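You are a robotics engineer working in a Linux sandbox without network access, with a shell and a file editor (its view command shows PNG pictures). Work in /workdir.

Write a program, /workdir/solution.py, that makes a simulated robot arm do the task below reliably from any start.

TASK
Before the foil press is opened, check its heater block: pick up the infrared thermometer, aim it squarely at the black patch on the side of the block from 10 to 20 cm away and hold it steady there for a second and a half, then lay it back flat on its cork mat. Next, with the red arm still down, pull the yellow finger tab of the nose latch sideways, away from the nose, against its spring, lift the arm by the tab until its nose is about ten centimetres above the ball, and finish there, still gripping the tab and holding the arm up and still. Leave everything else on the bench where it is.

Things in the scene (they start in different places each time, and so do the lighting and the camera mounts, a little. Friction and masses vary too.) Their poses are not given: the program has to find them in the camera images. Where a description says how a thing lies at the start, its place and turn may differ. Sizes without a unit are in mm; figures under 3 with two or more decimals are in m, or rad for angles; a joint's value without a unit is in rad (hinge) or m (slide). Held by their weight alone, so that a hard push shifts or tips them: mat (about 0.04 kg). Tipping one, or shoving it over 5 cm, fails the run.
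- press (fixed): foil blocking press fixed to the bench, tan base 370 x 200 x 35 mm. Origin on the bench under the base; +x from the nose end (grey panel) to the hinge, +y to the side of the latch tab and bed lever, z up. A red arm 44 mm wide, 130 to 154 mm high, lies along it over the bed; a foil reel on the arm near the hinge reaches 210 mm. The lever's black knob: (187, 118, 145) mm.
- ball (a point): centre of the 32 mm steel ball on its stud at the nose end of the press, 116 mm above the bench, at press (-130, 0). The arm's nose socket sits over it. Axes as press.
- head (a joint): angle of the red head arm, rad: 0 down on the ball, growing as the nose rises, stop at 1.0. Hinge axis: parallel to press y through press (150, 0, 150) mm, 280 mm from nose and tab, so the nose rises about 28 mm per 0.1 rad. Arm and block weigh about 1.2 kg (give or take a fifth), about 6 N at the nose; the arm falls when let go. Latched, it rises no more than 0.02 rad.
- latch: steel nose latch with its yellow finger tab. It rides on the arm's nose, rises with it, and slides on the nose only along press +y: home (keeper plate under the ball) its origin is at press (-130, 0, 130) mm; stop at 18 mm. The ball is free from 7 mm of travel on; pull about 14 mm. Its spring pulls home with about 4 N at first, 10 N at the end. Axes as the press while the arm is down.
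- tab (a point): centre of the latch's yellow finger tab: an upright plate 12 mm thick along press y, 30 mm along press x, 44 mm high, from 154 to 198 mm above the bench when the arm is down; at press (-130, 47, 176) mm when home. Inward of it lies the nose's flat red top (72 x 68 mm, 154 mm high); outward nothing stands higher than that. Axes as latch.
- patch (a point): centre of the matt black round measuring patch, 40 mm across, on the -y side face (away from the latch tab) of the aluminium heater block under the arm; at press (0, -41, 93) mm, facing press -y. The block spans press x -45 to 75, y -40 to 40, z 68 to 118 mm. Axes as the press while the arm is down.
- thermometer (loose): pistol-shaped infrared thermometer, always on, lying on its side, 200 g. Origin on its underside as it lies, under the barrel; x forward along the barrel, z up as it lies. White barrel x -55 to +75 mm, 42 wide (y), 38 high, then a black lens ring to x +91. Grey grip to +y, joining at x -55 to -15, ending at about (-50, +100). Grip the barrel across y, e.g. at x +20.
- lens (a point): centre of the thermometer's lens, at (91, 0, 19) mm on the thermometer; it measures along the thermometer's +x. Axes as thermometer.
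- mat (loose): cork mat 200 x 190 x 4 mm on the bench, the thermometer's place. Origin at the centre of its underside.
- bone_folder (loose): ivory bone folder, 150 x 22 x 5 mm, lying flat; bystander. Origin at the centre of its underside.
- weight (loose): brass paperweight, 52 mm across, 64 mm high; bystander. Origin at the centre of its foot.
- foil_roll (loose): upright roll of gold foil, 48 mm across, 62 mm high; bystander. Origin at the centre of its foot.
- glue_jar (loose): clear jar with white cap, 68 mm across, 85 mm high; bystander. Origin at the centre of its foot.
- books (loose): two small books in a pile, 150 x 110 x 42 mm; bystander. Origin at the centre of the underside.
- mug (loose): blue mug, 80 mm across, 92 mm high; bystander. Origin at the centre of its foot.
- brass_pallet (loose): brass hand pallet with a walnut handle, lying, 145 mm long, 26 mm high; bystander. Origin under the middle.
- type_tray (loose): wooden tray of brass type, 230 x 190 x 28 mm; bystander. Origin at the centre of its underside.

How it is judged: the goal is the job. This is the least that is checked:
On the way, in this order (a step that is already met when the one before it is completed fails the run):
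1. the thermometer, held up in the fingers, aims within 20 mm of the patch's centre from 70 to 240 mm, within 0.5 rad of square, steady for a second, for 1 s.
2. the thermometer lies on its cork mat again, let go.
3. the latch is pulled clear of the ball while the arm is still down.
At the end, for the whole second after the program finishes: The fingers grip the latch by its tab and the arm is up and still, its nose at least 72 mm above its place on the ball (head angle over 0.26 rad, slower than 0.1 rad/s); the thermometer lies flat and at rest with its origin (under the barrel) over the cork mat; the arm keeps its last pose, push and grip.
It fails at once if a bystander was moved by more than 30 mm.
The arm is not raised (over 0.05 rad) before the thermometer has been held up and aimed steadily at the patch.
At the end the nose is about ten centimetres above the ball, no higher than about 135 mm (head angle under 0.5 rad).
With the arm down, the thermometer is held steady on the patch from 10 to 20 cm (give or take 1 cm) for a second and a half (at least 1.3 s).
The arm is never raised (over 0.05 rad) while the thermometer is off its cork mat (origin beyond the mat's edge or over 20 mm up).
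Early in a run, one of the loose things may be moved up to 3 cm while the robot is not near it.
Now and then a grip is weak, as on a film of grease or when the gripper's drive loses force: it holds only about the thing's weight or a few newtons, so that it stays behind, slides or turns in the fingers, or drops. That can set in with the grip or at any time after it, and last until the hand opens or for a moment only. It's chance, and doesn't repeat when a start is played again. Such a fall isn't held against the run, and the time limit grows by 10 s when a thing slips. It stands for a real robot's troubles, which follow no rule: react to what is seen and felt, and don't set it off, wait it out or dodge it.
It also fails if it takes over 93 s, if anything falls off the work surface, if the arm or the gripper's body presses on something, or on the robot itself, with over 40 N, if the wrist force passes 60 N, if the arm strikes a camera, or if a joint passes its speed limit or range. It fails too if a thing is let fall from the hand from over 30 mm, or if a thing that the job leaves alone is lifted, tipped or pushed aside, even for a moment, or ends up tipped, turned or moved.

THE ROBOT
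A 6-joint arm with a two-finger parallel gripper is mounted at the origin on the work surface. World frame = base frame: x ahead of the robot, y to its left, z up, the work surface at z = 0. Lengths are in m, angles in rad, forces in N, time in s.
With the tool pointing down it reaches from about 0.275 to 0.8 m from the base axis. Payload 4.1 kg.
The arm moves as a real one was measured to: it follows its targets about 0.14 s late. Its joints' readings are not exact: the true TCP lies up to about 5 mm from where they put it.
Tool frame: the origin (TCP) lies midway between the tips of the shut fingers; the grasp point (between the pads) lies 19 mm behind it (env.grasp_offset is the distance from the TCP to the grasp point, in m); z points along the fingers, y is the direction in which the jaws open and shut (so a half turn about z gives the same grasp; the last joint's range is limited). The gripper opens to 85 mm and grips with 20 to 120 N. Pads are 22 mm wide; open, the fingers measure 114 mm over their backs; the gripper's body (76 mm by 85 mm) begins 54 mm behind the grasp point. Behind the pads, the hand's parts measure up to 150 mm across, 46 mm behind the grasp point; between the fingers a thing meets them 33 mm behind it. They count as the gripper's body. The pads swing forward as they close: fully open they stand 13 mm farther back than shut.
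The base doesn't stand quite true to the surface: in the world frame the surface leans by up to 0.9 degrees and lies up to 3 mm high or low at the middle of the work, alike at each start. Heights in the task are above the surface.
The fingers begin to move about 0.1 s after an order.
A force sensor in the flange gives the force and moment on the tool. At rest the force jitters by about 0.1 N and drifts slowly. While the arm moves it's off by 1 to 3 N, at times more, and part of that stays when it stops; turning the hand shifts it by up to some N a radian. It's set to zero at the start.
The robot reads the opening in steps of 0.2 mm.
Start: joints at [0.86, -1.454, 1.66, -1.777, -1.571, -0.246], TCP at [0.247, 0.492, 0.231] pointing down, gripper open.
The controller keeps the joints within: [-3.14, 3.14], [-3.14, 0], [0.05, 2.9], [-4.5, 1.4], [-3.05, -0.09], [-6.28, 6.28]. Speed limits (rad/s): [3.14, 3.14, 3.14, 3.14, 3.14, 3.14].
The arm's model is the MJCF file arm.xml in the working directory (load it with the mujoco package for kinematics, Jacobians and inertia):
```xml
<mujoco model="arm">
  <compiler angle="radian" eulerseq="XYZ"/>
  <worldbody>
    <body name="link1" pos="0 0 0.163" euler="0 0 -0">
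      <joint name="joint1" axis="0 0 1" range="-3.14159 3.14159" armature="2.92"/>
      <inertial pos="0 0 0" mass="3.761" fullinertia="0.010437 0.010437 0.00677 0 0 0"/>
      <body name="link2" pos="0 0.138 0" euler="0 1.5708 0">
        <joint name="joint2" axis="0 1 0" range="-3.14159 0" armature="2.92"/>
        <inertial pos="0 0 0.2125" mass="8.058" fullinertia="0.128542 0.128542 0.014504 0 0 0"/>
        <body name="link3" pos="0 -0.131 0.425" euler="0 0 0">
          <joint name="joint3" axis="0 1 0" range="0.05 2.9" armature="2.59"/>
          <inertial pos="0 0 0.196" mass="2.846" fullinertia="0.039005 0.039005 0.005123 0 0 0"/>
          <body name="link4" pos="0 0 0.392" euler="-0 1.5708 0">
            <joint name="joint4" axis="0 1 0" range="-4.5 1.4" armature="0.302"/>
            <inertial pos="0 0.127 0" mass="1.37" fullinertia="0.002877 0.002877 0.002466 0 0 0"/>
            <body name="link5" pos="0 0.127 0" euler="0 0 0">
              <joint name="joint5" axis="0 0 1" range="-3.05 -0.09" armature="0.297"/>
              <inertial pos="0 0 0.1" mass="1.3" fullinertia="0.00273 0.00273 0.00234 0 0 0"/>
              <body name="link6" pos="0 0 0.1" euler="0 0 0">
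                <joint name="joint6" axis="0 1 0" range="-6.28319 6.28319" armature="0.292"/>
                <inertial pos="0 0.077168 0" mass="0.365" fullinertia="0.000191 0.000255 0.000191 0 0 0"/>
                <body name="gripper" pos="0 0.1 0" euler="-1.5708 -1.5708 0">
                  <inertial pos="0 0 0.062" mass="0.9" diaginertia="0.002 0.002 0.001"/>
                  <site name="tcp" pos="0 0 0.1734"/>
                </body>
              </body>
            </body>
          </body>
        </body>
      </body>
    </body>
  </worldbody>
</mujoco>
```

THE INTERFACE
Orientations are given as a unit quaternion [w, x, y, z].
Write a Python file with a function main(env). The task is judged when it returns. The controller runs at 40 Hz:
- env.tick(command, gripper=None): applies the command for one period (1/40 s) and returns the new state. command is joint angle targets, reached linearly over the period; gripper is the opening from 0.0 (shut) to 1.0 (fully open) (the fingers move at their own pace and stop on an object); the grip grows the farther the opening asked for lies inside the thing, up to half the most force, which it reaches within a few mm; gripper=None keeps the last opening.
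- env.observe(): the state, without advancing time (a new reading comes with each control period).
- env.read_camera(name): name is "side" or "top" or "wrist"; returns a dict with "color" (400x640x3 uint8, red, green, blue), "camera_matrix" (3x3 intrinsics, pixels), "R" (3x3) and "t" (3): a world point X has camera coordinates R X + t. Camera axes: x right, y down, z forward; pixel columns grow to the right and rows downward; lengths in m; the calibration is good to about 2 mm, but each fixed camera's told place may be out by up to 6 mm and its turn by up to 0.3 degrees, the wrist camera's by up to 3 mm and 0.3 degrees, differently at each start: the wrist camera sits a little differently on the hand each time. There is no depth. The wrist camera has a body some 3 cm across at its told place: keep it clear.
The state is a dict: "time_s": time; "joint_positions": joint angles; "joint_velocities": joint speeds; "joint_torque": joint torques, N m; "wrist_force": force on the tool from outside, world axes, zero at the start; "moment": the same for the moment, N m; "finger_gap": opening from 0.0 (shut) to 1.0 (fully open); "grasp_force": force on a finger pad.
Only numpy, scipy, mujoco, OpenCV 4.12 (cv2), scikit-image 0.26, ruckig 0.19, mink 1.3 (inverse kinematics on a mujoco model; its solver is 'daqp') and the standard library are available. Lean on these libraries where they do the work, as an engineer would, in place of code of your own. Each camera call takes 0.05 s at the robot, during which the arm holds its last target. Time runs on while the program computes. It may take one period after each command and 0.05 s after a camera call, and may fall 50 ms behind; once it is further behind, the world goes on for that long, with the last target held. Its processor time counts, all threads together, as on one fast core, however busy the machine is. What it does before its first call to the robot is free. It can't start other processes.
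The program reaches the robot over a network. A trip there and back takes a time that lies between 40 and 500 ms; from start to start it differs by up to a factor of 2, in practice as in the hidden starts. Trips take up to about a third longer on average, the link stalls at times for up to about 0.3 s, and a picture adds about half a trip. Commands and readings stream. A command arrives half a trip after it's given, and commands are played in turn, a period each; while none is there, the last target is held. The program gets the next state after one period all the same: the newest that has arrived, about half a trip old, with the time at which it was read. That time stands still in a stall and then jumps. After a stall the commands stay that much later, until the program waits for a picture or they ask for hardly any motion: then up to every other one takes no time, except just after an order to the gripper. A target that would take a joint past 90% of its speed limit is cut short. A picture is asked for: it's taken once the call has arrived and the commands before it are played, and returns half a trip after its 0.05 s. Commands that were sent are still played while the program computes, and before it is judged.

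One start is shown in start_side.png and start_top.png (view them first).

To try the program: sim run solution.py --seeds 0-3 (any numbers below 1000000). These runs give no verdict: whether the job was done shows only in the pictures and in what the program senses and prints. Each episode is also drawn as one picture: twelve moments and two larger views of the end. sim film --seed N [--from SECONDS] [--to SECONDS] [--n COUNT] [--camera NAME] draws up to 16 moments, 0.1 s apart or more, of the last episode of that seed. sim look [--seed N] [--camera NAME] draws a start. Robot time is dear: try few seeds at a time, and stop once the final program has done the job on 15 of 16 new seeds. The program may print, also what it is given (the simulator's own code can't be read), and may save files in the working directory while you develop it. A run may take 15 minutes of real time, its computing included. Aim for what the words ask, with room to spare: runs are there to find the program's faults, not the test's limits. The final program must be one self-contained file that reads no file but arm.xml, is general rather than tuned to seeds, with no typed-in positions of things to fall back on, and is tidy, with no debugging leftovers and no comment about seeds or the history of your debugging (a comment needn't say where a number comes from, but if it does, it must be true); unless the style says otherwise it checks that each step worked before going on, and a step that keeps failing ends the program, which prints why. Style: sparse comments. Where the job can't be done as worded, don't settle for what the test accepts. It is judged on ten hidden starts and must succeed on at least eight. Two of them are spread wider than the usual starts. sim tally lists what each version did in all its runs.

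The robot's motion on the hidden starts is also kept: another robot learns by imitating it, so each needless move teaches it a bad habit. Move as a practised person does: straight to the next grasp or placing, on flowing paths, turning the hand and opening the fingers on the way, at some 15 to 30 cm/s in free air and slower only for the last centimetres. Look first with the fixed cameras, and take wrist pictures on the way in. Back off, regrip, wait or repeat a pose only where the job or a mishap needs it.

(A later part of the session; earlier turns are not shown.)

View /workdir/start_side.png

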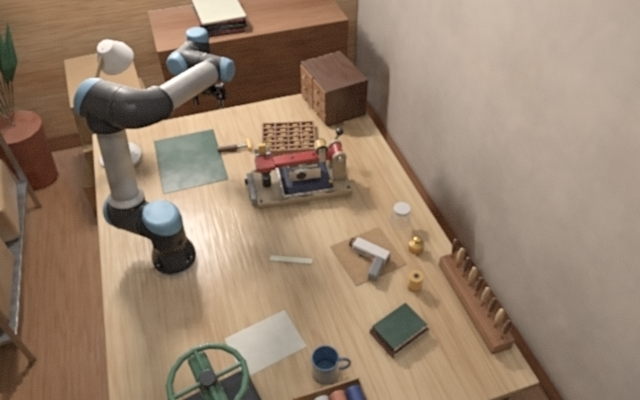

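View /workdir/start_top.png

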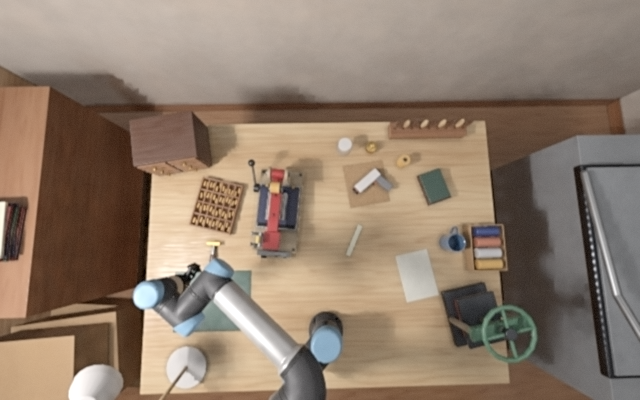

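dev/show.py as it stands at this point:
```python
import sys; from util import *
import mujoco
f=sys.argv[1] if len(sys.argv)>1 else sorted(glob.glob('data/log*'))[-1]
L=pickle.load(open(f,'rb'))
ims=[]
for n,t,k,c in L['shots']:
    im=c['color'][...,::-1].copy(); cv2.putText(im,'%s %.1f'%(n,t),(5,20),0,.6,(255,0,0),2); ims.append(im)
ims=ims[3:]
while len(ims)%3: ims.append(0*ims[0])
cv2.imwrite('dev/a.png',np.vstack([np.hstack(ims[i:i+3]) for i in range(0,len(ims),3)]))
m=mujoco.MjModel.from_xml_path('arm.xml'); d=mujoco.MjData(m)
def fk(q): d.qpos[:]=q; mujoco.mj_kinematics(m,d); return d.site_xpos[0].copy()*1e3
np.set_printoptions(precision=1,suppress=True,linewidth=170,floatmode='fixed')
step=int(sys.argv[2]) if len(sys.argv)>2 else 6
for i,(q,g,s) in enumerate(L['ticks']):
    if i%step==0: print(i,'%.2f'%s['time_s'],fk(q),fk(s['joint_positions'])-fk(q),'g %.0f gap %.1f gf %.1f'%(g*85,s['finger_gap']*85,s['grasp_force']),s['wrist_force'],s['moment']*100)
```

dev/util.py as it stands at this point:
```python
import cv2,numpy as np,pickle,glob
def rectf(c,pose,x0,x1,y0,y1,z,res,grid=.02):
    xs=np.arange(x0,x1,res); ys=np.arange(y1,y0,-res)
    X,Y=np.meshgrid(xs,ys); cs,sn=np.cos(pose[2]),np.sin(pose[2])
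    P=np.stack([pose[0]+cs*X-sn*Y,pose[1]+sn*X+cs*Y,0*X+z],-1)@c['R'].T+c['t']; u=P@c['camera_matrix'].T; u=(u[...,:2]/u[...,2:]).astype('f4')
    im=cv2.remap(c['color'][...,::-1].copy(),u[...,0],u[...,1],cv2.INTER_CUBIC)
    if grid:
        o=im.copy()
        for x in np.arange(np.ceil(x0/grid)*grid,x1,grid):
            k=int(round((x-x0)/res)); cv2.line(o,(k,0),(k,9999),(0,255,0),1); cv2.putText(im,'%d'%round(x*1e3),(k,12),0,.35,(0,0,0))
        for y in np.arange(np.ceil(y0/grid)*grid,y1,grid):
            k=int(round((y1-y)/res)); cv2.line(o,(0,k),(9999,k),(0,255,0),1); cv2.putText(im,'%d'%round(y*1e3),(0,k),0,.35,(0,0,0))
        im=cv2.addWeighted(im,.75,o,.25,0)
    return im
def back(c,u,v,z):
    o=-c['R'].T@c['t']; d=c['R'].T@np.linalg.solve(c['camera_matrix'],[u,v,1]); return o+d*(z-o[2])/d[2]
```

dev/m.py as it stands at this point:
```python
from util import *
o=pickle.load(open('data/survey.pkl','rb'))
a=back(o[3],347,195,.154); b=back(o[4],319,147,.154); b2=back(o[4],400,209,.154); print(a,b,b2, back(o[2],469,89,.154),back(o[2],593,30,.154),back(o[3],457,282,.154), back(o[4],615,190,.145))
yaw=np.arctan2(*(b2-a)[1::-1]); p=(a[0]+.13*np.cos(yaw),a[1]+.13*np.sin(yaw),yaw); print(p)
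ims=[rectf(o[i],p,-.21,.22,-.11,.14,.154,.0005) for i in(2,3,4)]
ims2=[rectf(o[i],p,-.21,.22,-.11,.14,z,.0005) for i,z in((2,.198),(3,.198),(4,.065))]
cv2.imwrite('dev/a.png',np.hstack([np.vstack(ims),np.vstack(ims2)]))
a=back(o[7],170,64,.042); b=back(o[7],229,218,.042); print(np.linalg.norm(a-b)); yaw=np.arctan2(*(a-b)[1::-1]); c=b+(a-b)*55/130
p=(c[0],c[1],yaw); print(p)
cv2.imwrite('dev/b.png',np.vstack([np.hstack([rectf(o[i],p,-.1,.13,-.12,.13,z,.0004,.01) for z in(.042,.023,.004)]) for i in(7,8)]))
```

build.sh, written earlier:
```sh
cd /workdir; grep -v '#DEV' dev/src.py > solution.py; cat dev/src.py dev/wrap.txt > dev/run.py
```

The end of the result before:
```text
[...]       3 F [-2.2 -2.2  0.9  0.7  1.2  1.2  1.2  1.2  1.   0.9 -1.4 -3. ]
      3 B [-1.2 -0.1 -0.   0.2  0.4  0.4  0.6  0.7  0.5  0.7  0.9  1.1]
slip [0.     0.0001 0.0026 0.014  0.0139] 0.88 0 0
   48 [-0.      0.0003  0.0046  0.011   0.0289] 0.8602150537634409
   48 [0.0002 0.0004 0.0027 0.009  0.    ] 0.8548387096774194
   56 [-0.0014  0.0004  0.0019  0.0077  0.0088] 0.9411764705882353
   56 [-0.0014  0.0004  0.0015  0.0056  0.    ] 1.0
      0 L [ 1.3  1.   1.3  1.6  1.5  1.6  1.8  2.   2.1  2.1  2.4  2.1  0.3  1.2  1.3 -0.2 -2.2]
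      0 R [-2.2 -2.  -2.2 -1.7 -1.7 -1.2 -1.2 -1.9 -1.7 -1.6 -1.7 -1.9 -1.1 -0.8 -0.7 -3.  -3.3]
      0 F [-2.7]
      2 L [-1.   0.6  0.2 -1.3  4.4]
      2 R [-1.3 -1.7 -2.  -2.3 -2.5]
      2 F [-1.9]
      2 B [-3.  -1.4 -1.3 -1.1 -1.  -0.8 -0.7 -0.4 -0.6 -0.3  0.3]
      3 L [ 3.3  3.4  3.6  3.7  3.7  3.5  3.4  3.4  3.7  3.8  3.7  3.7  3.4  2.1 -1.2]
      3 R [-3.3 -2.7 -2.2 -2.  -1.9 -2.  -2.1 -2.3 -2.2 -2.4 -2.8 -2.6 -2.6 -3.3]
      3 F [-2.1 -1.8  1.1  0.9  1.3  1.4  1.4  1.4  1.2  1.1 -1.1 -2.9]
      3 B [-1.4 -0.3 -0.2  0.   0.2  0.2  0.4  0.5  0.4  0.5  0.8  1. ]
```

```bash
cd /workdir; sed -i 's/< 4 \* MM and abs(slip\[4\] - self.slip\[4\]) < 0.03/< 5 * MM and abs(slip[4] - self.slip[4]) < 0.045/' dev/src.py; sh dev/build.sh; sim run dev/run.py --seeds 0-2; sim run dev/run.py --seeds 21
```

```text
seed 0: ran (24.67 s, 0.31 s of it while the program computed)
  peaks (forces smoothed over 0.04 s; joint_speed as a share of its limit): {'wrist_N': 16.41, 'joint_speed': 0.23}
  printed:
    press 0.9164771437644958 [ 0.5266  0.1479 -0.2008] [ 0.5262  0.1495 -0.2011] 0.532051282051282
    thermo [ 0.5593 -0.4019  0.004   0.8518] 0.87 0.91
    thermo [ 0.5554 -0.407   0.0037  0.8572] 0.79 0.84
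    slip [-0.0004 -0.0008  0.0015  0.008   0.017 ] 0.84 0 0
    slip [-0.0002  0.0001  0.0012  0.008   0.0155] 0.83 0 0
    thermo [ 0.5588 -0.4024  0.004   0.8481] 0.84 0.93
    latch [ 0.006  -0.005   0.0047  0.0262 -0.      0.    ] 0.69
    latch [ 0.0017  0.0004 -0.0013 -0.0003 -0.      0.0127] 0.76
    pull force [ -5.9794 -15.4556   2.9156]
    latch [ 0.0075 -0.0085 -0.      0.0151  0.3015  0.0207] 0.75
    lift force [  1.3382 -15.4617  -9.2164] 0.011217213114754099
    latch [ 0.0089 -0.0058 -0.      0.0058  0.3345  0.0176] 0.69
    lift force [  1.4859 -16.1236  -9.865 ] 0.011217213114754099
    done at 23.3 s
    /workdir/data/log_1799220858314906961.pkl
seed 1: ran (25.07 s, 0.33 s of it while the program computed)
  peaks (forces smoothed over 0.04 s; joint_speed as a share of its limit): {'wrist_N': 39.85, 'joint_speed': 0.28}
  printed:
    press 0.836292564868927 [0.5914 0.1776 0.1422] [0.5945 0.1671 0.1419] 0.4105960264900662
    thermo [ 0.5736 -0.3934  0.004   1.6168] 0.8 0.82
    thermo [ 0.5758 -0.4094  0.0025  1.5919] 0.69 0.9
    slip [-0.      0.0021  0.0036  0.0189  0.0515] 0.82 0 0
    the thermometer has shifted in the fingers
    slip [0.0003 0.0002 0.0022 0.0135 0.0234] 0.84 0 0
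    slip [0.0003 0.     0.0016 0.0127 0.0128] 0.85 0 0
    thermo [ 0.5707 -0.3928  0.004   1.5402] 0.8 0.73
    latch [ 0.0102 -0.0069 -0.0003  0.003   0.      0.    ] 0.72
    latch [ 0.0026 -0.0009 -0.0004 -0.0003 -0.      0.0145] 0.48
    pull force [ 0.5638 -2.0918 -0.3775]
    latch [ 0.0065 -0.0087 -0.      0.0181  0.3118  0.0197] 0.71
    lift force [-7.271  -1.9209 -3.4236] 0.011217213114754099
    latch [ 0.0064 -0.009  -0.      0.0179  0.3565  0.0194] 0.67
    lift force [-7.7483 -1.8145 -3.38  ] 0.011217213114754099
    done at 23.7 s
    /workdir/data/log_1799220857530905648.pkl
seed 2: ran (21.59 s, 0.38 s of it while the program computed)
  peaks (forces smoothed over 0.04 s; joint_speed as a share of its limit): {'wrist_N': 11.91, 'joint_speed': 0.25}
  printed:
    press 0.8859196305274963 [ 0.5743  0.0647 -0.2416] [ 0.5791  0.0764 -0.2421] 0.6114649681528662
    thermo [ 0.6456 -0.2596  0.004   0.8883] 0.85 0.91
    thermo [ 0.6384 -0.2639  0.0025  0.9145] 0.76 0.84
    slip [-0.0007  0.0001 -0.0002  0.0042  0.0158] 0.8 0 0
    slip [-0.0006  0.0002 -0.0005  0.005   0.0154] 0.8 0 0
    thermo [ 0.646  -0.2598  0.004   0.8855] 0.85 0.91
    latch [ 0.0014 -0.0033  0.0017 -0.0084  0.      0.    ] 0.8
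    latch [ 0.0052 -0.     -0.0004 -0.0004  0.      0.014 ] 0.81
    pull force [-2.194  -8.0543  2.8834]
    latch [ 0.0058 -0.0017 -0.      0.0052  0.3412  0.0152] 0.59
    lift force [-0.6822 -7.7538 -7.9834] 0.011217213114754099
    done at 20.2 s
    /workdir/data/log_1799220853073138854.pkl
seed 0 drawn, picture: /workdir/pics/film_9_0.png
seed 1 drawn, picture: /workdir/pics/film_9_1.png
seed 2 drawn, picture: /workdir/pics/film_9_2.png
3 run
seed 21: ran (28.5 s, 0.38 s of it while the program computed)
  peaks (forces smoothed over 0.04 s; joint_speed as a share of its limit): {'wrist_N': 11.14, 'joint_speed': 0.37}
  printed:
    press 0.8610934019088745 [ 0.5853  0.2779 -0.252 ] [ 0.5805  0.2719 -0.2524] 0.54421768707483
    thermo [ 0.5049 -0.2777  0.004  -1.9058] 0.84 0.78
    thermo [ 0.4997 -0.2873  0.0043 -1.8961] 0.75 0.7
    slip [0.0004 0.0002 0.0009 0.0049 0.0102] 0.9 0 0
    slip [ 0.0005 -0.      0.0007  0.0051  0.0097] 0.9 0 0
    thermo [ 0.5055 -0.278   0.004  -1.9   ] 0.84 0.81
    latch [ 0.0012 -0.0058  0.0019 -0.0047 -0.      0.    ] 0.86
    latch [ 0.0055 -0.0021  0.002   0.0006  0.      0.014 ] 0.54
    pull force [-2.0233 -9.1493  2.8285]
    latch [ 0.0077 -0.0093 -0.      0.0123  0.3072  0.021 ] 0.84
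    lift force [-6.3142 -8.9319 -4.2733] 0.011217213114754099
    latch [ 0.0078 -0.0096 -0.      0.0115  0.3553  0.0214] 0.83
    lift force [-6.4586 -8.727  -3.7064] 0.011217213114754099
    done at 27.1 s
    /workdir/data/log_1799220902334142627.pkl
seed 21 drawn, picture: /workdir/pics/film_10_21.png
1 run
```

```bash
cd /workdir; python dev/show.py data/log_1799220857530905648.pkl 5 | tail -n 75; cat > dev/m.py <<'E'
from util import *
rows=[]
for f in sorted(glob.glob('data/log*'))[1:]:
    L=pickle.load(open(f,'rb')); W=[c['color'][...,::-1] for n,t,k,c in L['shots'] if n=='wrist']
    n=4 if '30731388' not in f else 3
    W=W[-n:]+[0*W[0]]*(4-n); rows.append(np.hstack([w[:,20:480] for w in W]))
cv2.imwrite('dev/b.png',np.vstack(rows))
E
python dev/m.py
```

View /workdir/dev/b.png

```text
470 13.39 [ 575.5 -394.2    6.0] [ 0.9 -0.3  3.4] g 0 gap 41.0 gf 64.5 [-4.0 11.4 28.5] [156.6 168.3 -10.8]
475 13.53 [ 575.5 -394.2    6.0] [ 1.1 -0.6  3.4] g 64 gap 41.0 gf 65.3 [-5.9 13.5 37.0] [241.8 262.1 -10.3]
480 13.65 [ 575.5 -394.2    6.0] [ 1.1 -0.7  3.3] g 64 gap 41.0 gf 65.3 [-6.0 13.6 37.5] [248.1 272.2 -10.7]
485 13.76 [ 575.5 -394.2    6.0] [ 0.4 -0.2  1.2] g 64 gap 49.2 gf 0.0 [ 1.3  1.8 -0.7] [-7.3  3.4 -1.3]
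490 13.89 [ 575.5 -394.2    6.8] [ 0.0  0.0 -0.7] g 64 gap 63.9 gf 0.0 [ 1.6  1.6 -0.5] [-9.8 -1.0 -1.4]
495 14.02 [ 575.5 -394.2   14.5] [-0.0 -0.0 -8.5] g 64 gap 64.1 gf 0.0 [ 1.5  1.6 -0.6] [-9.9 -1.1 -1.2]
500 14.15 [ 575.5 -393.8   34.8] [ -0.1  -0.3 -27.2] g 64 gap 64.1 gf 0.0 [ 1.8  1.5 -0.7] [-9.7 -1.2 -2.1]
505 14.28 [ 575.2 -390.9   66.0] [  0.1  -3.1 -49.5] g 64 gap 64.1 gf 0.0 [ 0.7  1.4 -0.9] [-11.3  -1.0  -0.1]
510 14.40 [ 574.6 -382.7   99.6] [  0.8 -10.7 -62.6] g 64 gap 64.1 gf 0.0 [ 1.3  1.7 -0.6] [-13.6  -1.1  -1.2]
515 14.52 [ 573.4 -368.1  130.4] [  1.9 -22.4 -65.5] g 64 gap 64.1 gf 0.0 [ 0.6  1.8 -0.6] [-15.7  -1.5  -1.1]
520 14.64 [ 571.7 -347.8  156.9] [  3.0 -34.6 -59.3] g 64 gap 64.1 gf 0.0 [1.4 1.2 0.7] [-15.8  -2.1  -1.5]
525 14.77 [ 569.7 -323.5  178.6] [  3.9 -44.7 -50.2] g 64 gap 64.1 gf 0.0 [ 1.6  1.3 -0.7] [-16.3  -2.0  -0.5]
530 14.90 [ 567.5 -296.5  196.0] [  4.4 -50.4 -39.4] g 64 gap 64.1 gf 0.0 [1.8 1.0 0.2] [-12.9  -2.7  -1.4]
535 15.02 [ 565.2 -268.0  209.9] [  4.9 -56.4 -32.9] g 64 gap 64.1 gf 0.0 [1.5 0.8 0.4] [-11.4  -2.6  -2.8]
540 15.14 [ 562.8 -238.5  221.0] [  5.2 -59.2 -26.3] g 64 gap 64.1 gf 0.0 [1.7 1.5 0.2] [-9.9 -3.6 -3.2]
545 15.28 [ 560.3 -208.4  230.0] [  5.2 -58.9 -20.3] g 64 gap 64.1 gf 0.0 [ 1.2  3.1 -0.5] [-8.6 -3.5 -3.1]
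550 15.39 [ 557.9 -178.0  237.5] [  5.4 -61.8 -17.4] g 64 gap 64.1 gf 0.0 [2.1 2.6 0.4] [-6.9 -4.4 -3.5]
555 15.53 [ 555.4 -147.5  244.0] [  5.3 -60.4 -14.0] g 64 gap 64.1 gf 0.0 [1.3 4.0 0.3] [-5.5 -4.5 -4.0]
560 15.64 [ 552.9 -116.8  249.5] [  5.5 -62.7 -12.4] g 64 gap 64.1 gf 0.0 [ 1.0  3.2 -0.7] [-5.7 -4.4 -4.6]
565 15.78 [550.3 -85.9 254.2] [  5.8 -67.4 -11.4] g 64 gap 64.1 gf 0.0 [ 1.7  2.9 -1.7] [-13.4  -5.1  -4.5]
570 15.89 [547.8 -55.0 258.3] [  6.2 -72.7 -10.8] g 64 gap 64.1 gf 0.0 [ 1.3  3.6 -1.2] [-7.1 -5.0 -4.5]
575 16.02 [545.3 -24.1 261.7] [  6.2 -71.5  -9.0] g 64 gap 64.1 gf 0.0 [ 1.0  4.3 -0.1] [-2.4 -4.6 -5.3]
580 16.14 [542.8   6.9 264.6] [  6.4 -73.8  -7.9] g 64 gap 64.1 gf 0.0 [ 0.4  4.2 -0.4] [-0.8 -4.4 -6.4]
585 16.27 [540.2  38.0 266.9] [  6.3 -71.8  -6.2] g 64 gap 64.1 gf 0.0 [ 1.7  5.9 -0.2] [-0.4 -3.8 -7.9]
590 16.40 [537.7  69.0 268.5] [  6.2 -71.9  -4.8] g 64 gap 64.1 gf 0.0 [0.7 5.4 0.2] [ 0.1 -3.4 -7.0]
595 16.52 [535.2 100.1 269.4] [  6.3 -72.0  -3.3] g 64 gap 64.1 gf 0.0 [ 0.2  5.4 -1.0] [ 0.8 -3.3 -9.3]
600 16.65 [532.6 131.2 269.4] [  6.3 -72.1  -1.4] g 64 gap 64.1 gf 0.0 [0.3 5.3 0.1] [ 1.2 -3.0 -8.4]
605 16.77 [530.3 160.0 268.0] [  6.2 -71.8   1.1] g 64 gap 64.1 gf 0.0 [0.1 5.6 0.0] [ 1.4 -3.1 -8.5]
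610 16.89 [528.7 179.5 265.0] [  5.3 -60.3   4.4] g 64 gap 64.1 gf 0.0 [0.4 5.9 0.2] [ 3.1 -1.9 -8.3]
615 17.02 [528.1 187.0 261.2] [  3.5 -38.4   7.3] g 64 gap 64.1 gf 0.0 [-0.1  6.4  0.4] [ 8.7 -0.3 -8.5]
620 17.15 [528.0 187.4 260.0] [  1.4 -14.8   5.9] g 64 gap 64.1 gf 0.0 [-0.1  8.0 -0.1] [ 14.6   1.0 -10.4]
625 17.75 [526.6 187.6 259.7] [ 1.4 -0.3  0.3] g 40 gap 64.1 gf 0.0 [-0.5  6.2  0.2] [  2.6  -0.3 -11.0]
630 17.88 [517.0 189.4 257.5] [10.8 -2.0  2.5] g 40 gap 58.1 gf 0.0 [-0.4  6.2  0.0] [  2.1  -2.9 -10.9]
635 17.99 [496.2 193.3 249.0] [29.1 -5.4 10.3] g 40 gap 41.2 gf 0.0 [-0.2  6.4  0.1] [  0.8  -8.7 -10.7]
640 18.12 [475.0 197.2 225.2] [38.8 -7.2 30.9] g 40 gap 40.1 gf 0.0 [0.2 6.1 1.1] [  0.7 -11.0 -10.5]
645 18.25 [468.5 198.4 193.3] [25.3 -4.6 52.0] g 40 gap 40.1 gf 0.0 [-0.3  6.9  2.0] [  3.1   3.6 -11.4]
650 18.37 [468.0 198.5 174.8] [ 9.7 -1.5 48.5] g 40 gap 40.1 gf 0.0 [-1.3  6.5  0.2] [  5.4  13.3 -10.5]
655 18.50 [467.9 198.5 166.8] [ 2.1 -0.2 27.7] g 40 gap 40.1 gf 0.0 [-1.7  6.9  0.1] [  3.7   5.5 -10.9]
660 18.62 [467.9 198.5 164.1] [ 0.3 -0.0 12.4] g 40 gap 40.1 gf 0.0 [-1.1  6.2 -0.8] [  3.0   1.3 -10.4]
665 18.75 [467.9 198.5 163.7] [-0.0 -0.0  4.2] g 40 gap 40.1 gf 0.0 [-0.6  6.3  0.1] [  2.4  -0.4 -10.5]
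670 18.85 [467.9 198.5 163.7] [-0.0 -0.0  1.3] g 28 gap 40.1 gf 0.0 [-0.4  6.6  0.3] [  2.3   1.3 -10.0]
675 19.00 [467.9 198.5 163.7] [-0.0  0.0  0.2] g 17 gap 38.0 gf 0.0 [-0.7  6.1  0.2] [  3.2   0.9 -10.2]
680 19.12 [467.9 198.5 163.7] [-0.0  0.0  0.0] g 11 gap 23.1 gf 0.0 [-1.0  5.8  0.1] [ 2.6  0.6 -9.4]
685 19.24 [467.9 198.5 163.7] [ 0.0 -0.0  0.0] g 0 gap 14.9 gf 0.0 [-0.7  6.2  0.4] [ 2.2  0.2 -9.5]
690 19.38 [467.9 198.5 163.7] [ 0.0 -0.3 -0.0] g 0 gap 11.4 gf 58.4 [-1.1  1.9  1.0] [-59.9  22.1 -33.3]
695 19.50 [467.9 198.9 163.7] [ 0.1 -0.6  0.0] g 0 gap 11.4 gf 58.4 [-1.2  2.2  1.0] [-56.8  21.8 -33.3]
700 19.62 [467.6 200.7 163.7] [ 0.3 -2.4 -0.0] g 0 gap 11.4 gf 58.3 [-1.0  1.6  0.8] [-70.6  19.2 -32.1]
705 19.74 [467.2 203.8 163.7] [ 0.7 -5.1  0.0] g 0 gap 11.4 gf 58.3 [-1.3  0.9  0.8] [-76.9  17.2 -31.9]
710 19.87 [466.7 207.0 163.7] [ 1.0 -6.6 -0.0] g 0 gap 11.4 gf 58.3 [-0.6  0.4  0.2] [-90.8   7.7 -30.2]
715 20.00 [466.4 209.3 163.7] [ 0.9 -5.8  0.0] g 0 gap 11.4 gf 58.3 [-0.2 -0.0  0.2] [-114.3   -8.1  -30.2]
720 20.12 [466.3 209.9 163.7] [ 0.6 -3.5  0.0] g 0 gap 11.4 gf 58.3 [ 0.2 -0.6  0.3] [-134.9  -22.4  -29.7]
725 20.25 [466.3 209.9 163.7] [ 0.4 -1.6  0.0] g 0 gap 11.4 gf 58.3 [ 0.7 -1.7 -0.0] [-149.6  -31.0  -28.6]
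730 20.38 [466.3 209.9 163.7] [ 0.3 -0.9  0.0] g 0 gap 11.4 gf 58.3 [ 0.7 -2.0 -0.2] [-154.9  -33.4  -29.9]
735 20.68 [466.3 209.9 164.0] [ 0.2 -0.7 -0.2] g 0 gap 11.4 gf 58.3 [ 1.0 -2.0 -0.1] [-157.2  -33.8  -27.9]
740 20.81 [466.4 209.9 166.5] [ 0.1 -0.7 -2.7] g 0 gap 11.4 gf 58.3 [ 1.3 -2.2 -1.0] [-154.2  -43.6  -27.8]
745 20.93 [466.9 210.0 173.2] [-0.5 -0.8 -9.0] g 0 gap 11.2 gf 58.4 [ 3.2 -1.7 -6.5] [-134.7 -117.3  -25.6]
750 21.06 [468.0 210.2 183.5] [ -1.4  -0.9 -16.3] g 0 gap 11.2 gf 58.4 [ 2.7 -2.1 -6.2] [-135.0 -116.8  -23.7]
755 21.18 [469.6 210.4 194.9] [ -2.6  -1.1 -21.9] g 0 gap 11.2 gf 58.3 [ 2.2 -1.7 -7.1] [-135.7  -93.4  -23.1]
760 21.31 [471.7 210.7 206.3] [ -3.6  -1.2 -22.8] g 0 gap 11.2 gf 58.3 [-1.0 -2.1 -5.8] [-139.4  -31.0  -19.8]
765 21.43 [474.2 211.1 217.6] [ -4.6  -1.3 -23.0] g 0 gap 11.2 gf 58.4 [-2.7 -2.5 -5.3] [-140.7    9.4  -14.7]
770 21.56 [477.2 211.5 228.7] [ -5.6  -1.5 -22.8] g 0 gap 11.2 gf 58.4 [-4.1 -3.0 -5.0] [-139.9   36.1   -9.7]
775 21.68 [480.6 212.0 239.8] [ -6.6  -1.6 -22.5] g 0 gap 11.2 gf 58.4 [-4.8 -2.7 -4.2] [-137.6   58.4   -4.0]
780 21.81 [484.3 212.5 250.0] [ -7.3  -1.7 -21.5] g 0 gap 11.2 gf 58.4 [-6.4 -2.8 -3.6] [-135.2   79.3    1.1]
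785 21.93 [487.1 213.0 257.1] [ -6.7  -1.6 -17.6] g 0 gap 11.2 gf 58.4 [-7.1 -3.0 -4.2] [-133.9  101.9    7.5]
790 22.04 [488.4 213.1 260.2] [ -5.0  -1.3 -12.1] g 0 gap 11.2 gf 58.4 [-7.5 -3.3 -3.1] [-131.7  121.6   11.1]
795 22.18 [488.6 213.2 260.7] [-2.3 -0.9 -4.9] g 0 gap 11.2 gf 58.4 [-8.1 -2.8 -3.4] [-129.2  126.1   15.9]
800 22.31 [488.6 213.2 260.7] [-0.9 -0.7 -1.3] g 0 gap 11.2 gf 58.5 [-7.7 -3.4 -3.2] [-126.2  117.9   18.2]
805 22.43 [488.6 213.2 260.7] [-0.6 -0.7 -0.5] g 0 gap 11.2 gf 58.5 [-7.5 -3.2 -3.3] [-122.7   99.2   19.5]
810 22.73 [488.7 213.2 260.9] [-0.6 -0.7 -0.5] g 0 gap 11.2 gf 58.5 [-6.9 -3.1 -3.7] [-118.6   76.8   20.2]
815 22.87 [489.7 213.3 263.1] [-1.6 -0.8 -2.7] g 0 gap 11.2 gf 58.5 [-6.7 -2.9 -3.6] [-119.5   76.4   20.5]
820 22.99 [491.5 213.6 267.4] [-3.2 -1.0 -6.2] g 0 gap 11.2 gf 58.4 [-6.7 -2.9 -3.8] [-118.4   71.9   21.1]
825 23.12 [493.3 213.9 271.0] [-3.7 -1.1 -7.1] g 0 gap 11.2 gf 58.4 [-7.0 -3.4 -4.2] [-117.7   79.8   22.3]
830 23.23 [493.8 213.9 272.2] [-2.6 -1.0 -4.7] g 0 gap 11.2 gf 58.5 [-7.0 -3.4 -3.3] [-118.5   99.2   23.6]
835 23.37 [493.8 213.9 272.2] [-1.2 -0.8 -1.5] g 0 gap 11.2 gf 58.5 [-8.5 -3.8 -2.6] [-121.7  125.1   23.8]
840 23.49 [493.8 213.9 272.2] [-0.7 -0.7 -0.5] g 0 gap 11.2 gf 58.5 [-8.0 -3.4 -2.7] [-119.0  119.6   24.4]
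```

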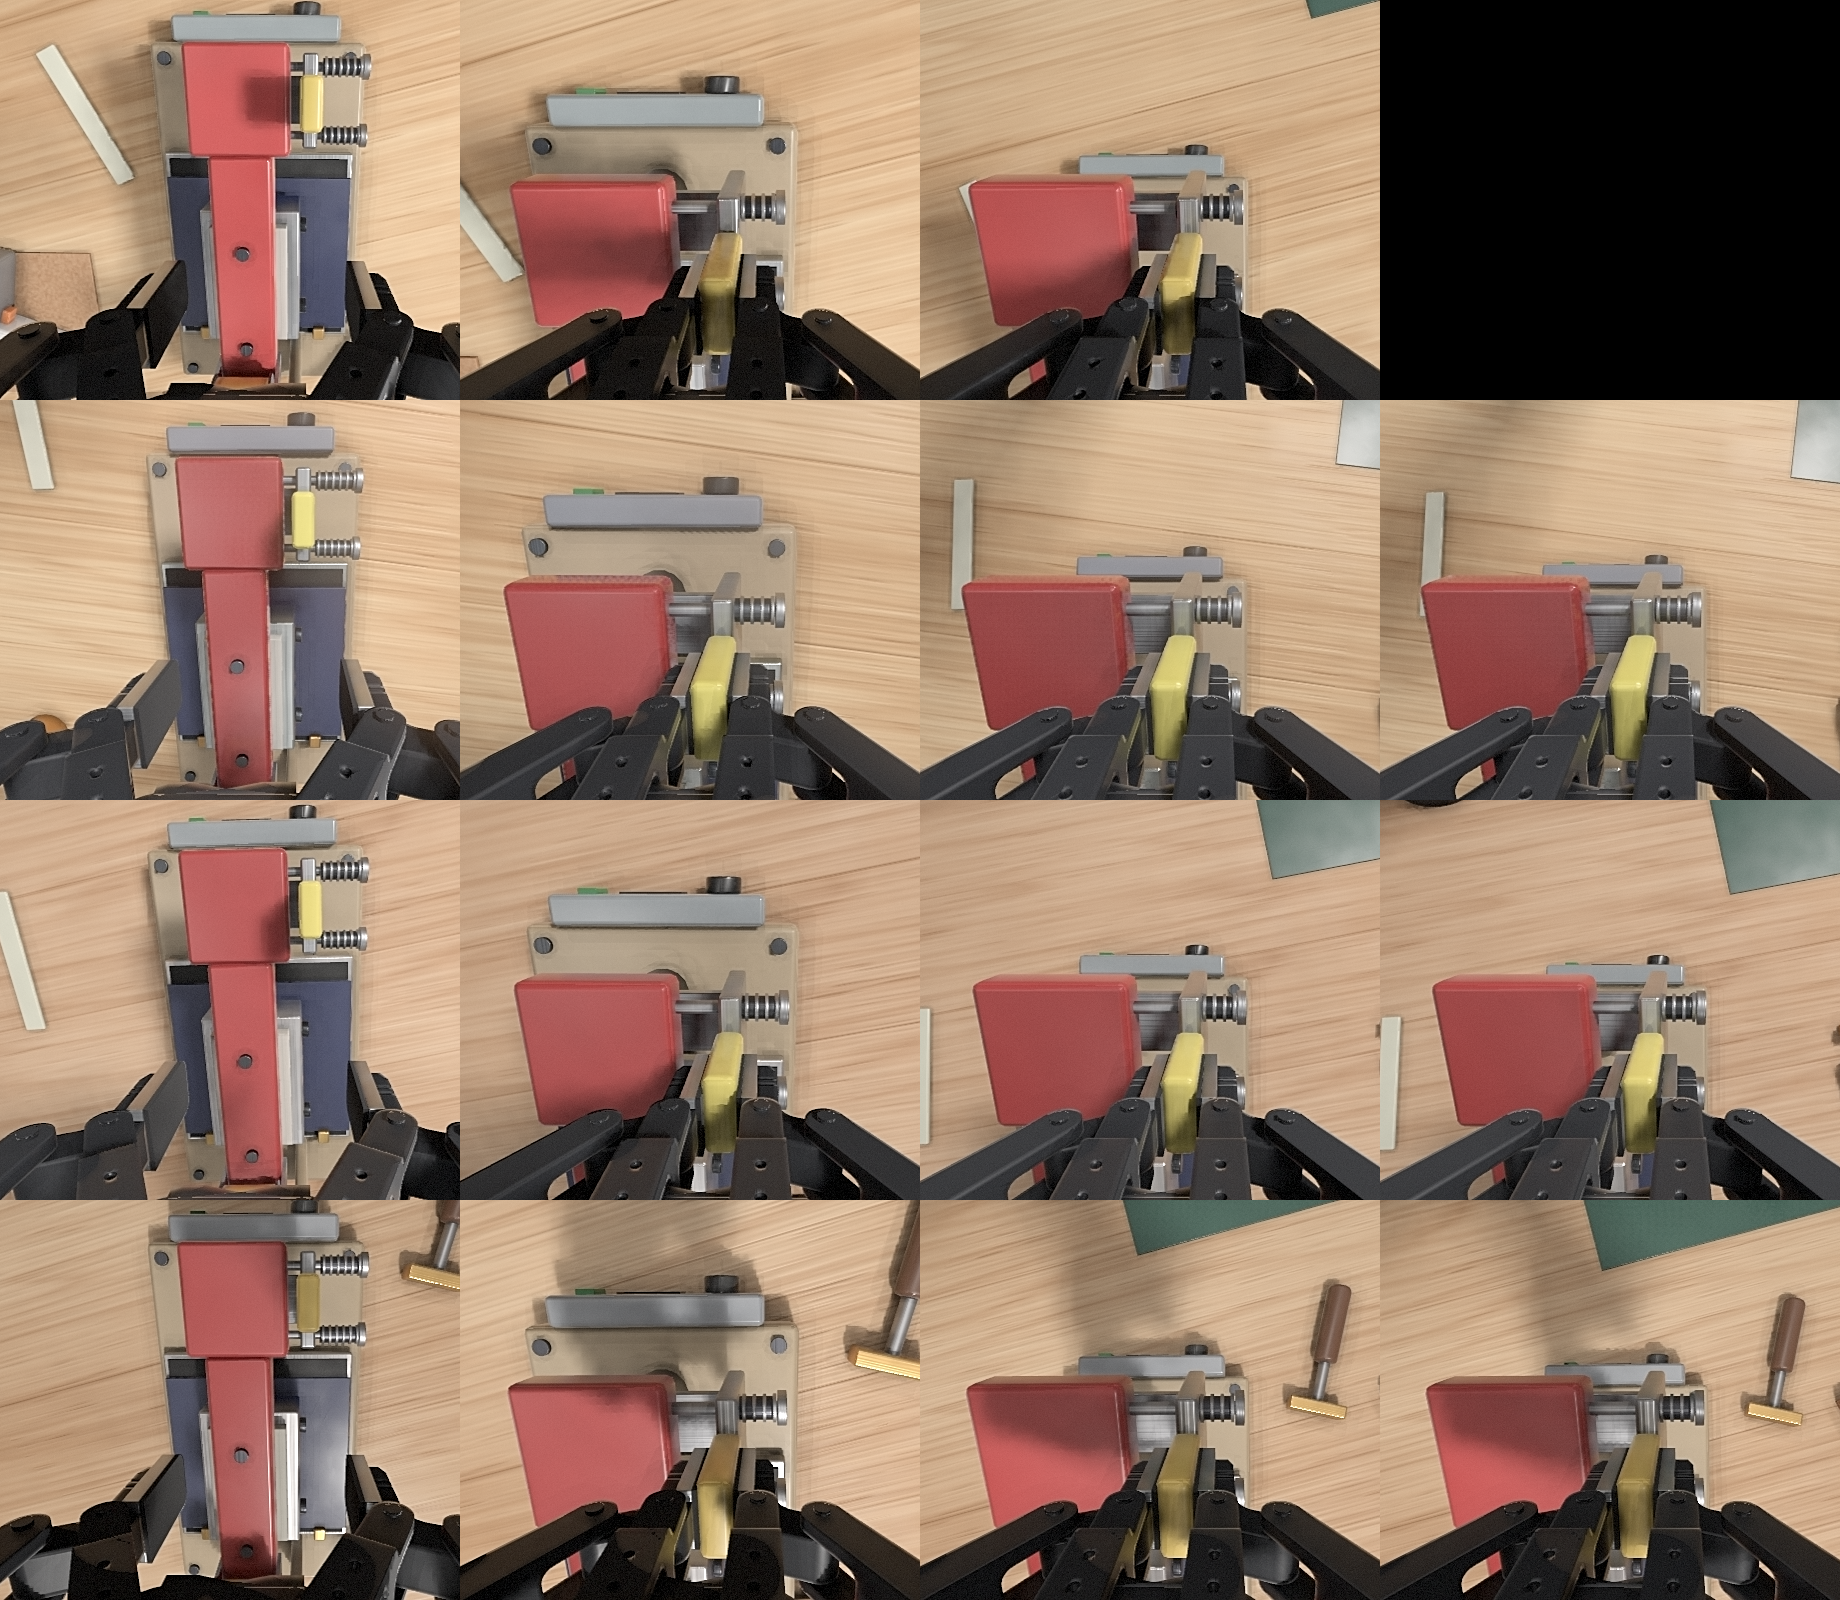

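```bash
cd /workdir; cat > dev/t5.py <<'E'
from util import *
from src import *
import src
np.set_printoptions(precision=4,suppress=True,linewidth=160)
arm=mink.Configuration(mujoco.MjModel.from_xml_path('arm.xml'))
def H(L,k): arm.update(L['ticks'][min(k,len(L['ticks'])-1)][2]['joint_positions']); return arm.get_transform_frame_to_world('tcp','site').as_matrix()@FLIP
NOZ=Part(discs([(84,0,19),(94,0,19)],19.5,0),None)
for f in sorted(glob.glob('data/log*')):
    L=pickle.load(open(f,'rb')); print(f)
    for n,t,k,c in L['shots']:
        if n=='wrist' and k and abs(L['ticks'][k-1][2]['finger_gap']*85-41)<.6 and L['ticks'][k-1][1]==0:
            v=View(c,2,280); h=H(L,k); o=[]
            for parts in([BARREL,COLLAR,BAND,LENS],[BARREL,COLLAR,BAND,LENS,NOZ]):
                for sp in(.3,1e-5):
                    x,s=fit(v,parts,lambda p:[h@held_frame(p)]*5,np.zeros(5),(0.02, 0.005, 0.02, 0.02, sp),(12,8,5,3,2,1,1)); o.append('%s %.2f'%((x*1e3).round(1),s))
            print('  ',' | '.join(o))
    T=L['ticks']; i=next(i for i,t in enumerate(T) if t[2]['grasp_force']>1)
    print([(round(t[1]*85,1),round(t[2]['finger_gap']*85,1),round(t[2]['grasp_force']),round(t[2]['wrist_force'][2])) for t in T[i-12:i+8]])
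E
python dev/t5.py | sed 's/np.float64//g'
```

```bash
cd /workdir; cat > dev/t6.py <<'E'
from util import *
from src import *
import io,contextlib
np.set_printoptions(precision=1,suppress=True,linewidth=160)
arm=mink.Configuration(mujoco.MjModel.from_xml_path('arm.xml'))
def H(L,k): arm.update(L['ticks'][min(k,len(L['ticks'])-1)][2]['joint_positions']); return arm.get_transform_frame_to_world('tcp','site').as_matrix()@FLIP
for f in sorted(glob.glob('data/log*'))[1:]:
  with contextlib.redirect_stdout(io.StringIO()):
    L=pickle.load(open(f,'rb')); S=L['shots']; top,side=View(S[0][3],6),View(S[1][3],6)
    press=find_press(top,side); pl=lambda p:[pose(p[0],p[1],0,p[2])]*4; g=coords(press)[[0,1,3]]
    pt,_=fit(top,[NOSE,BEAM,HUB],pl,g,(.03,.03,.2),(18,14,10,10,10)); ps,_=fit(side,[NOSE,BEAM,HUB,PATCH],pl,pt,(.02,.02,.01),(20,16,12,10,10))
    tt=find_thermometer(top,WORK_AREA,.006); tw=find_thermometer(View(S[2][3],2,245),around(tt,.1),.004); c=coords(tw)
    ts,sup=fit(View(S[3][3],6),[BARREL,HANDLE],lambda p:[pose(p[0],p[1],.004,c[3])]*2,c[:2],(.03,.03),(24,18,12,8,8))
    ts0,sup0=fit(side,[BARREL,HANDLE],lambda p:[pose(p[0],p[1],.004,c[3])]*2,c[:2],(.03,.03),(24,18,12,8,8))
    i=next(i for i in range(4,len(S)) if S[i][0]=='top'); w=next(s for s in S[i:] if s[0]=='wrist')
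    l=find_latch(View(w[3],2,245),press,[0],0,(0.02, 0.02, 0.006, 0.04, 1e-4, 1e-4)); pw=coords(l.press)
  print('press wrist-top',(pw[:2]-pt[:2])*1e3,'wrist-side',(pw[:2]-ps[:2])*1e3,'z %.1f dyaw %.3f'%(pw[2]*1e3,pw[3]-pt[2]),'| thermo wrist-top',(c[:2]-tt[:2,3])*1e3,'wrist-side',(c[:2]-ts)*1e3,'%.2f'%sup,(c[:2]-ts0)*1e3,'z %.1f'%(c[2]*1e3))
E
python dev/t6.py
```

```text
data/log_1799220433237035628.pkl
   [-0.2  0.1  2.7 16.1 26.2] 0.87 | [ 0.   0.2  1.7 14.1  0. ] 0.80 | [-0.   0.1  2.4 14.  15.9] 0.98 | [ 0.1  0.2  1.9 13.1  0. ] 0.95
   [ 0.   0.2  2.6 14.  10.6] 0.88 | [ 0.1  0.2  2.1 13.   0. ] 0.86 | [-0.1  0.3  2.  12.8 17. ] 0.92 | [ 0.   0.3  1.5 11.7  0. ] 0.93
   [ 0.   0.1  2.6 14.  13.9] 0.88 | [ 0.2  0.2  2.1 12.7  0. ] 0.86 | [-0.1  0.3  2.  12.5 18. ] 0.92 | [ 0.1  0.3  1.5 11.5  0. ] 0.92
[(0.0, 70.1, 0, -1), (0.0, 70.1, 0, -1), (0.0, 70.1, 0, -1), (0.0, 70.1, 0, -1), (0.0, 68.7, 0, 0), (0.0, 66.6, 0, -1), (0.0, 63.0, 0, -1), (0.0, 58.4, 0, 0), (0.0, 54.5, 0, -1), (0.0, 54.5, 0, -1), (0.0, 50.8, 0, 0), (0.0, 44.6, 0, -1), (0.0, 41.2, 52, 40), (0.0, 41.0, 61, 3), (0.0, 41.0, 61, 4), (0.0, 41.0, 61, 4), (0.0, 41.0, 61, 4), (0.0, 41.0, 61, 4), (0.0, 41.0, 61, 4), (0.0, 41.0, 61, 4)]
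data/log_1799220853073138854.pkl
   [-0.7  0.1 -0.2  4.1 15.5] 0.80 | [-0.5  0.2 -0.5  2.4  0. ] 0.83 | [-0.7  0.3 -1.1  3.2 10.3] 0.92 | [-0.6  0.3 -1.4  2.4  0. ] 0.93
   [-0.6  0.3 -0.4  5.  15.3] 0.80 | [-0.5  0.4 -0.8  3.1  0. ] 0.82 | [-0.7  0.5 -1.2  4.  10.6] 0.93 | [-0.6  0.5 -1.6  2.9  0. ] 0.93
[(45.7, 64.6, 0, 0), (44.6, 63.0, 0, 0), (43.5, 59.7, 0, 0), (42.4, 57.0, 0, 0), (41.2, 54.0, 0, 0), (40.1, 51.0, 0, 0), (39.0, 49.0, 0, 0), (37.9, 46.7, 0, 0), (0.0, 45.3, 0, 0), (0.0, 44.2, 0, 0), (0.0, 43.0, 0, 0), (0.0, 42.6, 0, 0), (0.0, 41.7, 14, 2), (0.0, 41.0, 61, 5), (0.0, 41.0, 60, 2), (0.0, 41.0, 60, 2), (0.0, 41.0, 60, 2), (0.0, 41.0, 60, 3), (0.0, 41.0, 60, 3), (0.0, 41.0, 60, 3)]
data/log_1799220857530905648.pkl
   [-0.1  2.1  3.6 18.9 51.5] 0.82 | [ 0.2  2.5  1.3 10.8  0. ] 0.79 | [-0.4  3.2 -0.2 16.9 47.3] 0.88 | [-0.   3.6 -2.1  8.3  0. ] 0.86
   [ 0.2  2.   4.  19.  60. ] 0.82 | [0.5 2.7 0.7 8.9 0. ] 0.77 | [-0.1  3.1  0.3 17.5 56. ] 0.88 | [ 0.2  3.6 -2.   7.2  0. ] 0.87
   [ 0.1  2.   3.5 18.7 51.9] 0.83 | [ 0.4  2.4  1.1 11.3  0. ] 0.79 | [-0.2  3.1 -0.1 17.7 47.9] 0.89 | [ 0.1  3.6 -2.4  8.5  0. ] 0.86
[(54.0, 65.9, 0, 0), (51.0, 65.9, 0, 0), (48.0, 65.9, 0, 0), (46.9, 65.9, 0, 0), (45.7, 65.9, 0, 0), (44.6, 64.6, 0, 0), (43.5, 61.8, 0, 0), (42.4, 58.1, 0, 0), (41.2, 55.2, 0, 0), (40.1, 53.6, 0, 0), (39.0, 52.0, 0, 0), (37.9, 48.1, 0, 0), (0.0, 46.7, 1, 2), (0.0, 46.2, 0, 1), (0.0, 45.1, 0, 1), (0.0, 43.3, 1, 2), (0.0, 42.6, 1, 1), (0.0, 41.2, 38, 13), (0.0, 41.0, 59, 7), (0.0, 41.0, 61, 5)]
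data/log_1799220858314906961.pkl
   [-0.4 -0.8  1.5  7.9 16.9] 0.84 | [-0.3 -0.8  0.9  6.4  0. ] 0.81 | [-0.5 -0.8  0.9  9.6 18.6] 0.86 | [-0.4 -0.7  0.3  7.7  0. ] 0.87
   [-0.2 -0.7  1.2  8.  15.6] 0.83 | [-0.1 -0.6  0.6  6.6  0. ] 0.81 | [-0.3 -0.6  0.6  9.7 17.8] 0.87 | [-0.1 -0.6  0.   7.8  0. ] 0.88
[(45.7, 65.9, 0, 0), (44.6, 65.5, 0, 0), (43.5, 61.8, 0, 0), (42.4, 58.1, 0, 0), (41.2, 55.2, 0, 0), (40.1, 52.9, 0, 0), (39.0, 49.9, 0, 0), (37.9, 48.1, 0, 0), (0.0, 46.7, 0, 0), (0.0, 44.9, 0, 0), (0.0, 44.0, 0, 0), (0.0, 42.8, 0, 0), (0.0, 41.7, 13, 3), (0.0, 41.2, 49, 2), (0.0, 41.0, 60, 4), (0.0, 41.0, 60, 3), (0.0, 41.0, 60, 4), (0.0, 41.0, 60, 4), (0.0, 41.0, 60, 4), (0.0, 41.0, 60, 3)]
data/log_1799220902334142627.pkl
   [ 0.4  0.2  0.9  4.8 10.3] 0.90 | [0.6 0.3 0.5 3.6 0. ] 0.86 | [ 0.4  0.3  0.5  5.7 12.6] 0.95 | [0.5 0.3 0.1 4.2 0. ] 0.94
   [0.5 0.2 0.7 5.1 9.7] 0.90 | [0.6 0.3 0.4 4.  0. ] 0.86 | [ 0.4  0.3  0.3  6.  12.2] 0.95 | [ 0.5  0.3 -0.1  4.5  0. ] 0.93
[(43.5, 63.4, 0, 0), (42.4, 63.2, 0, 0), (41.2, 60.9, 0, 0), (40.1, 58.8, 0, 0), (39.0, 55.9, 0, 0), (37.9, 52.9, 0, 0), (0.0, 52.9, 0, 0), (0.0, 49.9, 0, 0), (0.0, 46.0, 0, 0), (0.0, 45.1, 0, 0), (0.0, 44.0, 0, 0), (0.0, 42.1, 1, 1), (0.0, 41.2, 37, 14), (0.0, 41.2, 49, 3), (0.0, 41.0, 61, 4), (0.0, 41.0, 61, 4), (0.0, 41.0, 61, 4), (0.0, 41.0, 61, 3), (0.0, 41.0, 61, 4), (0.0, 41.0, 61, 4)]
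```

```text
press wrist-top [ 2.1 -1.4] wrist-side [ -2.7 -12.9] z 1.7 dyaw 0.003 | thermo wrist-top [-7.2 -4.2] wrist-side [ -7.7 -14.5] 0.67 [ -7.7 -14.5] z 2.5
press wrist-top [ 12.5 -11.1] wrist-side [ 8.1 -0.8] z -0.3 dyaw 0.010 | thermo wrist-top [  2.2 -16. ] wrist-side [1.4 1.4] 0.49 [0.5 0.4] z 2.5
press wrist-top [ 5.5 -1.9] wrist-side [ 5.9 -2.9] z 4.7 dyaw 0.022 | thermo wrist-top [-3.9 -5. ] wrist-side [ 4.6 -7.7] 0.75 [ 4.9 -7.4] z 3.7
press wrist-top [-2.1 -8.8] wrist-side [ 2.5 -2.8] z 1.9 dyaw -0.001 | thermo wrist-top [-5.2 -9.6] wrist-side [ 6.  -0.4] 0.52 [ 6.1 -0.4] z 4.3
```

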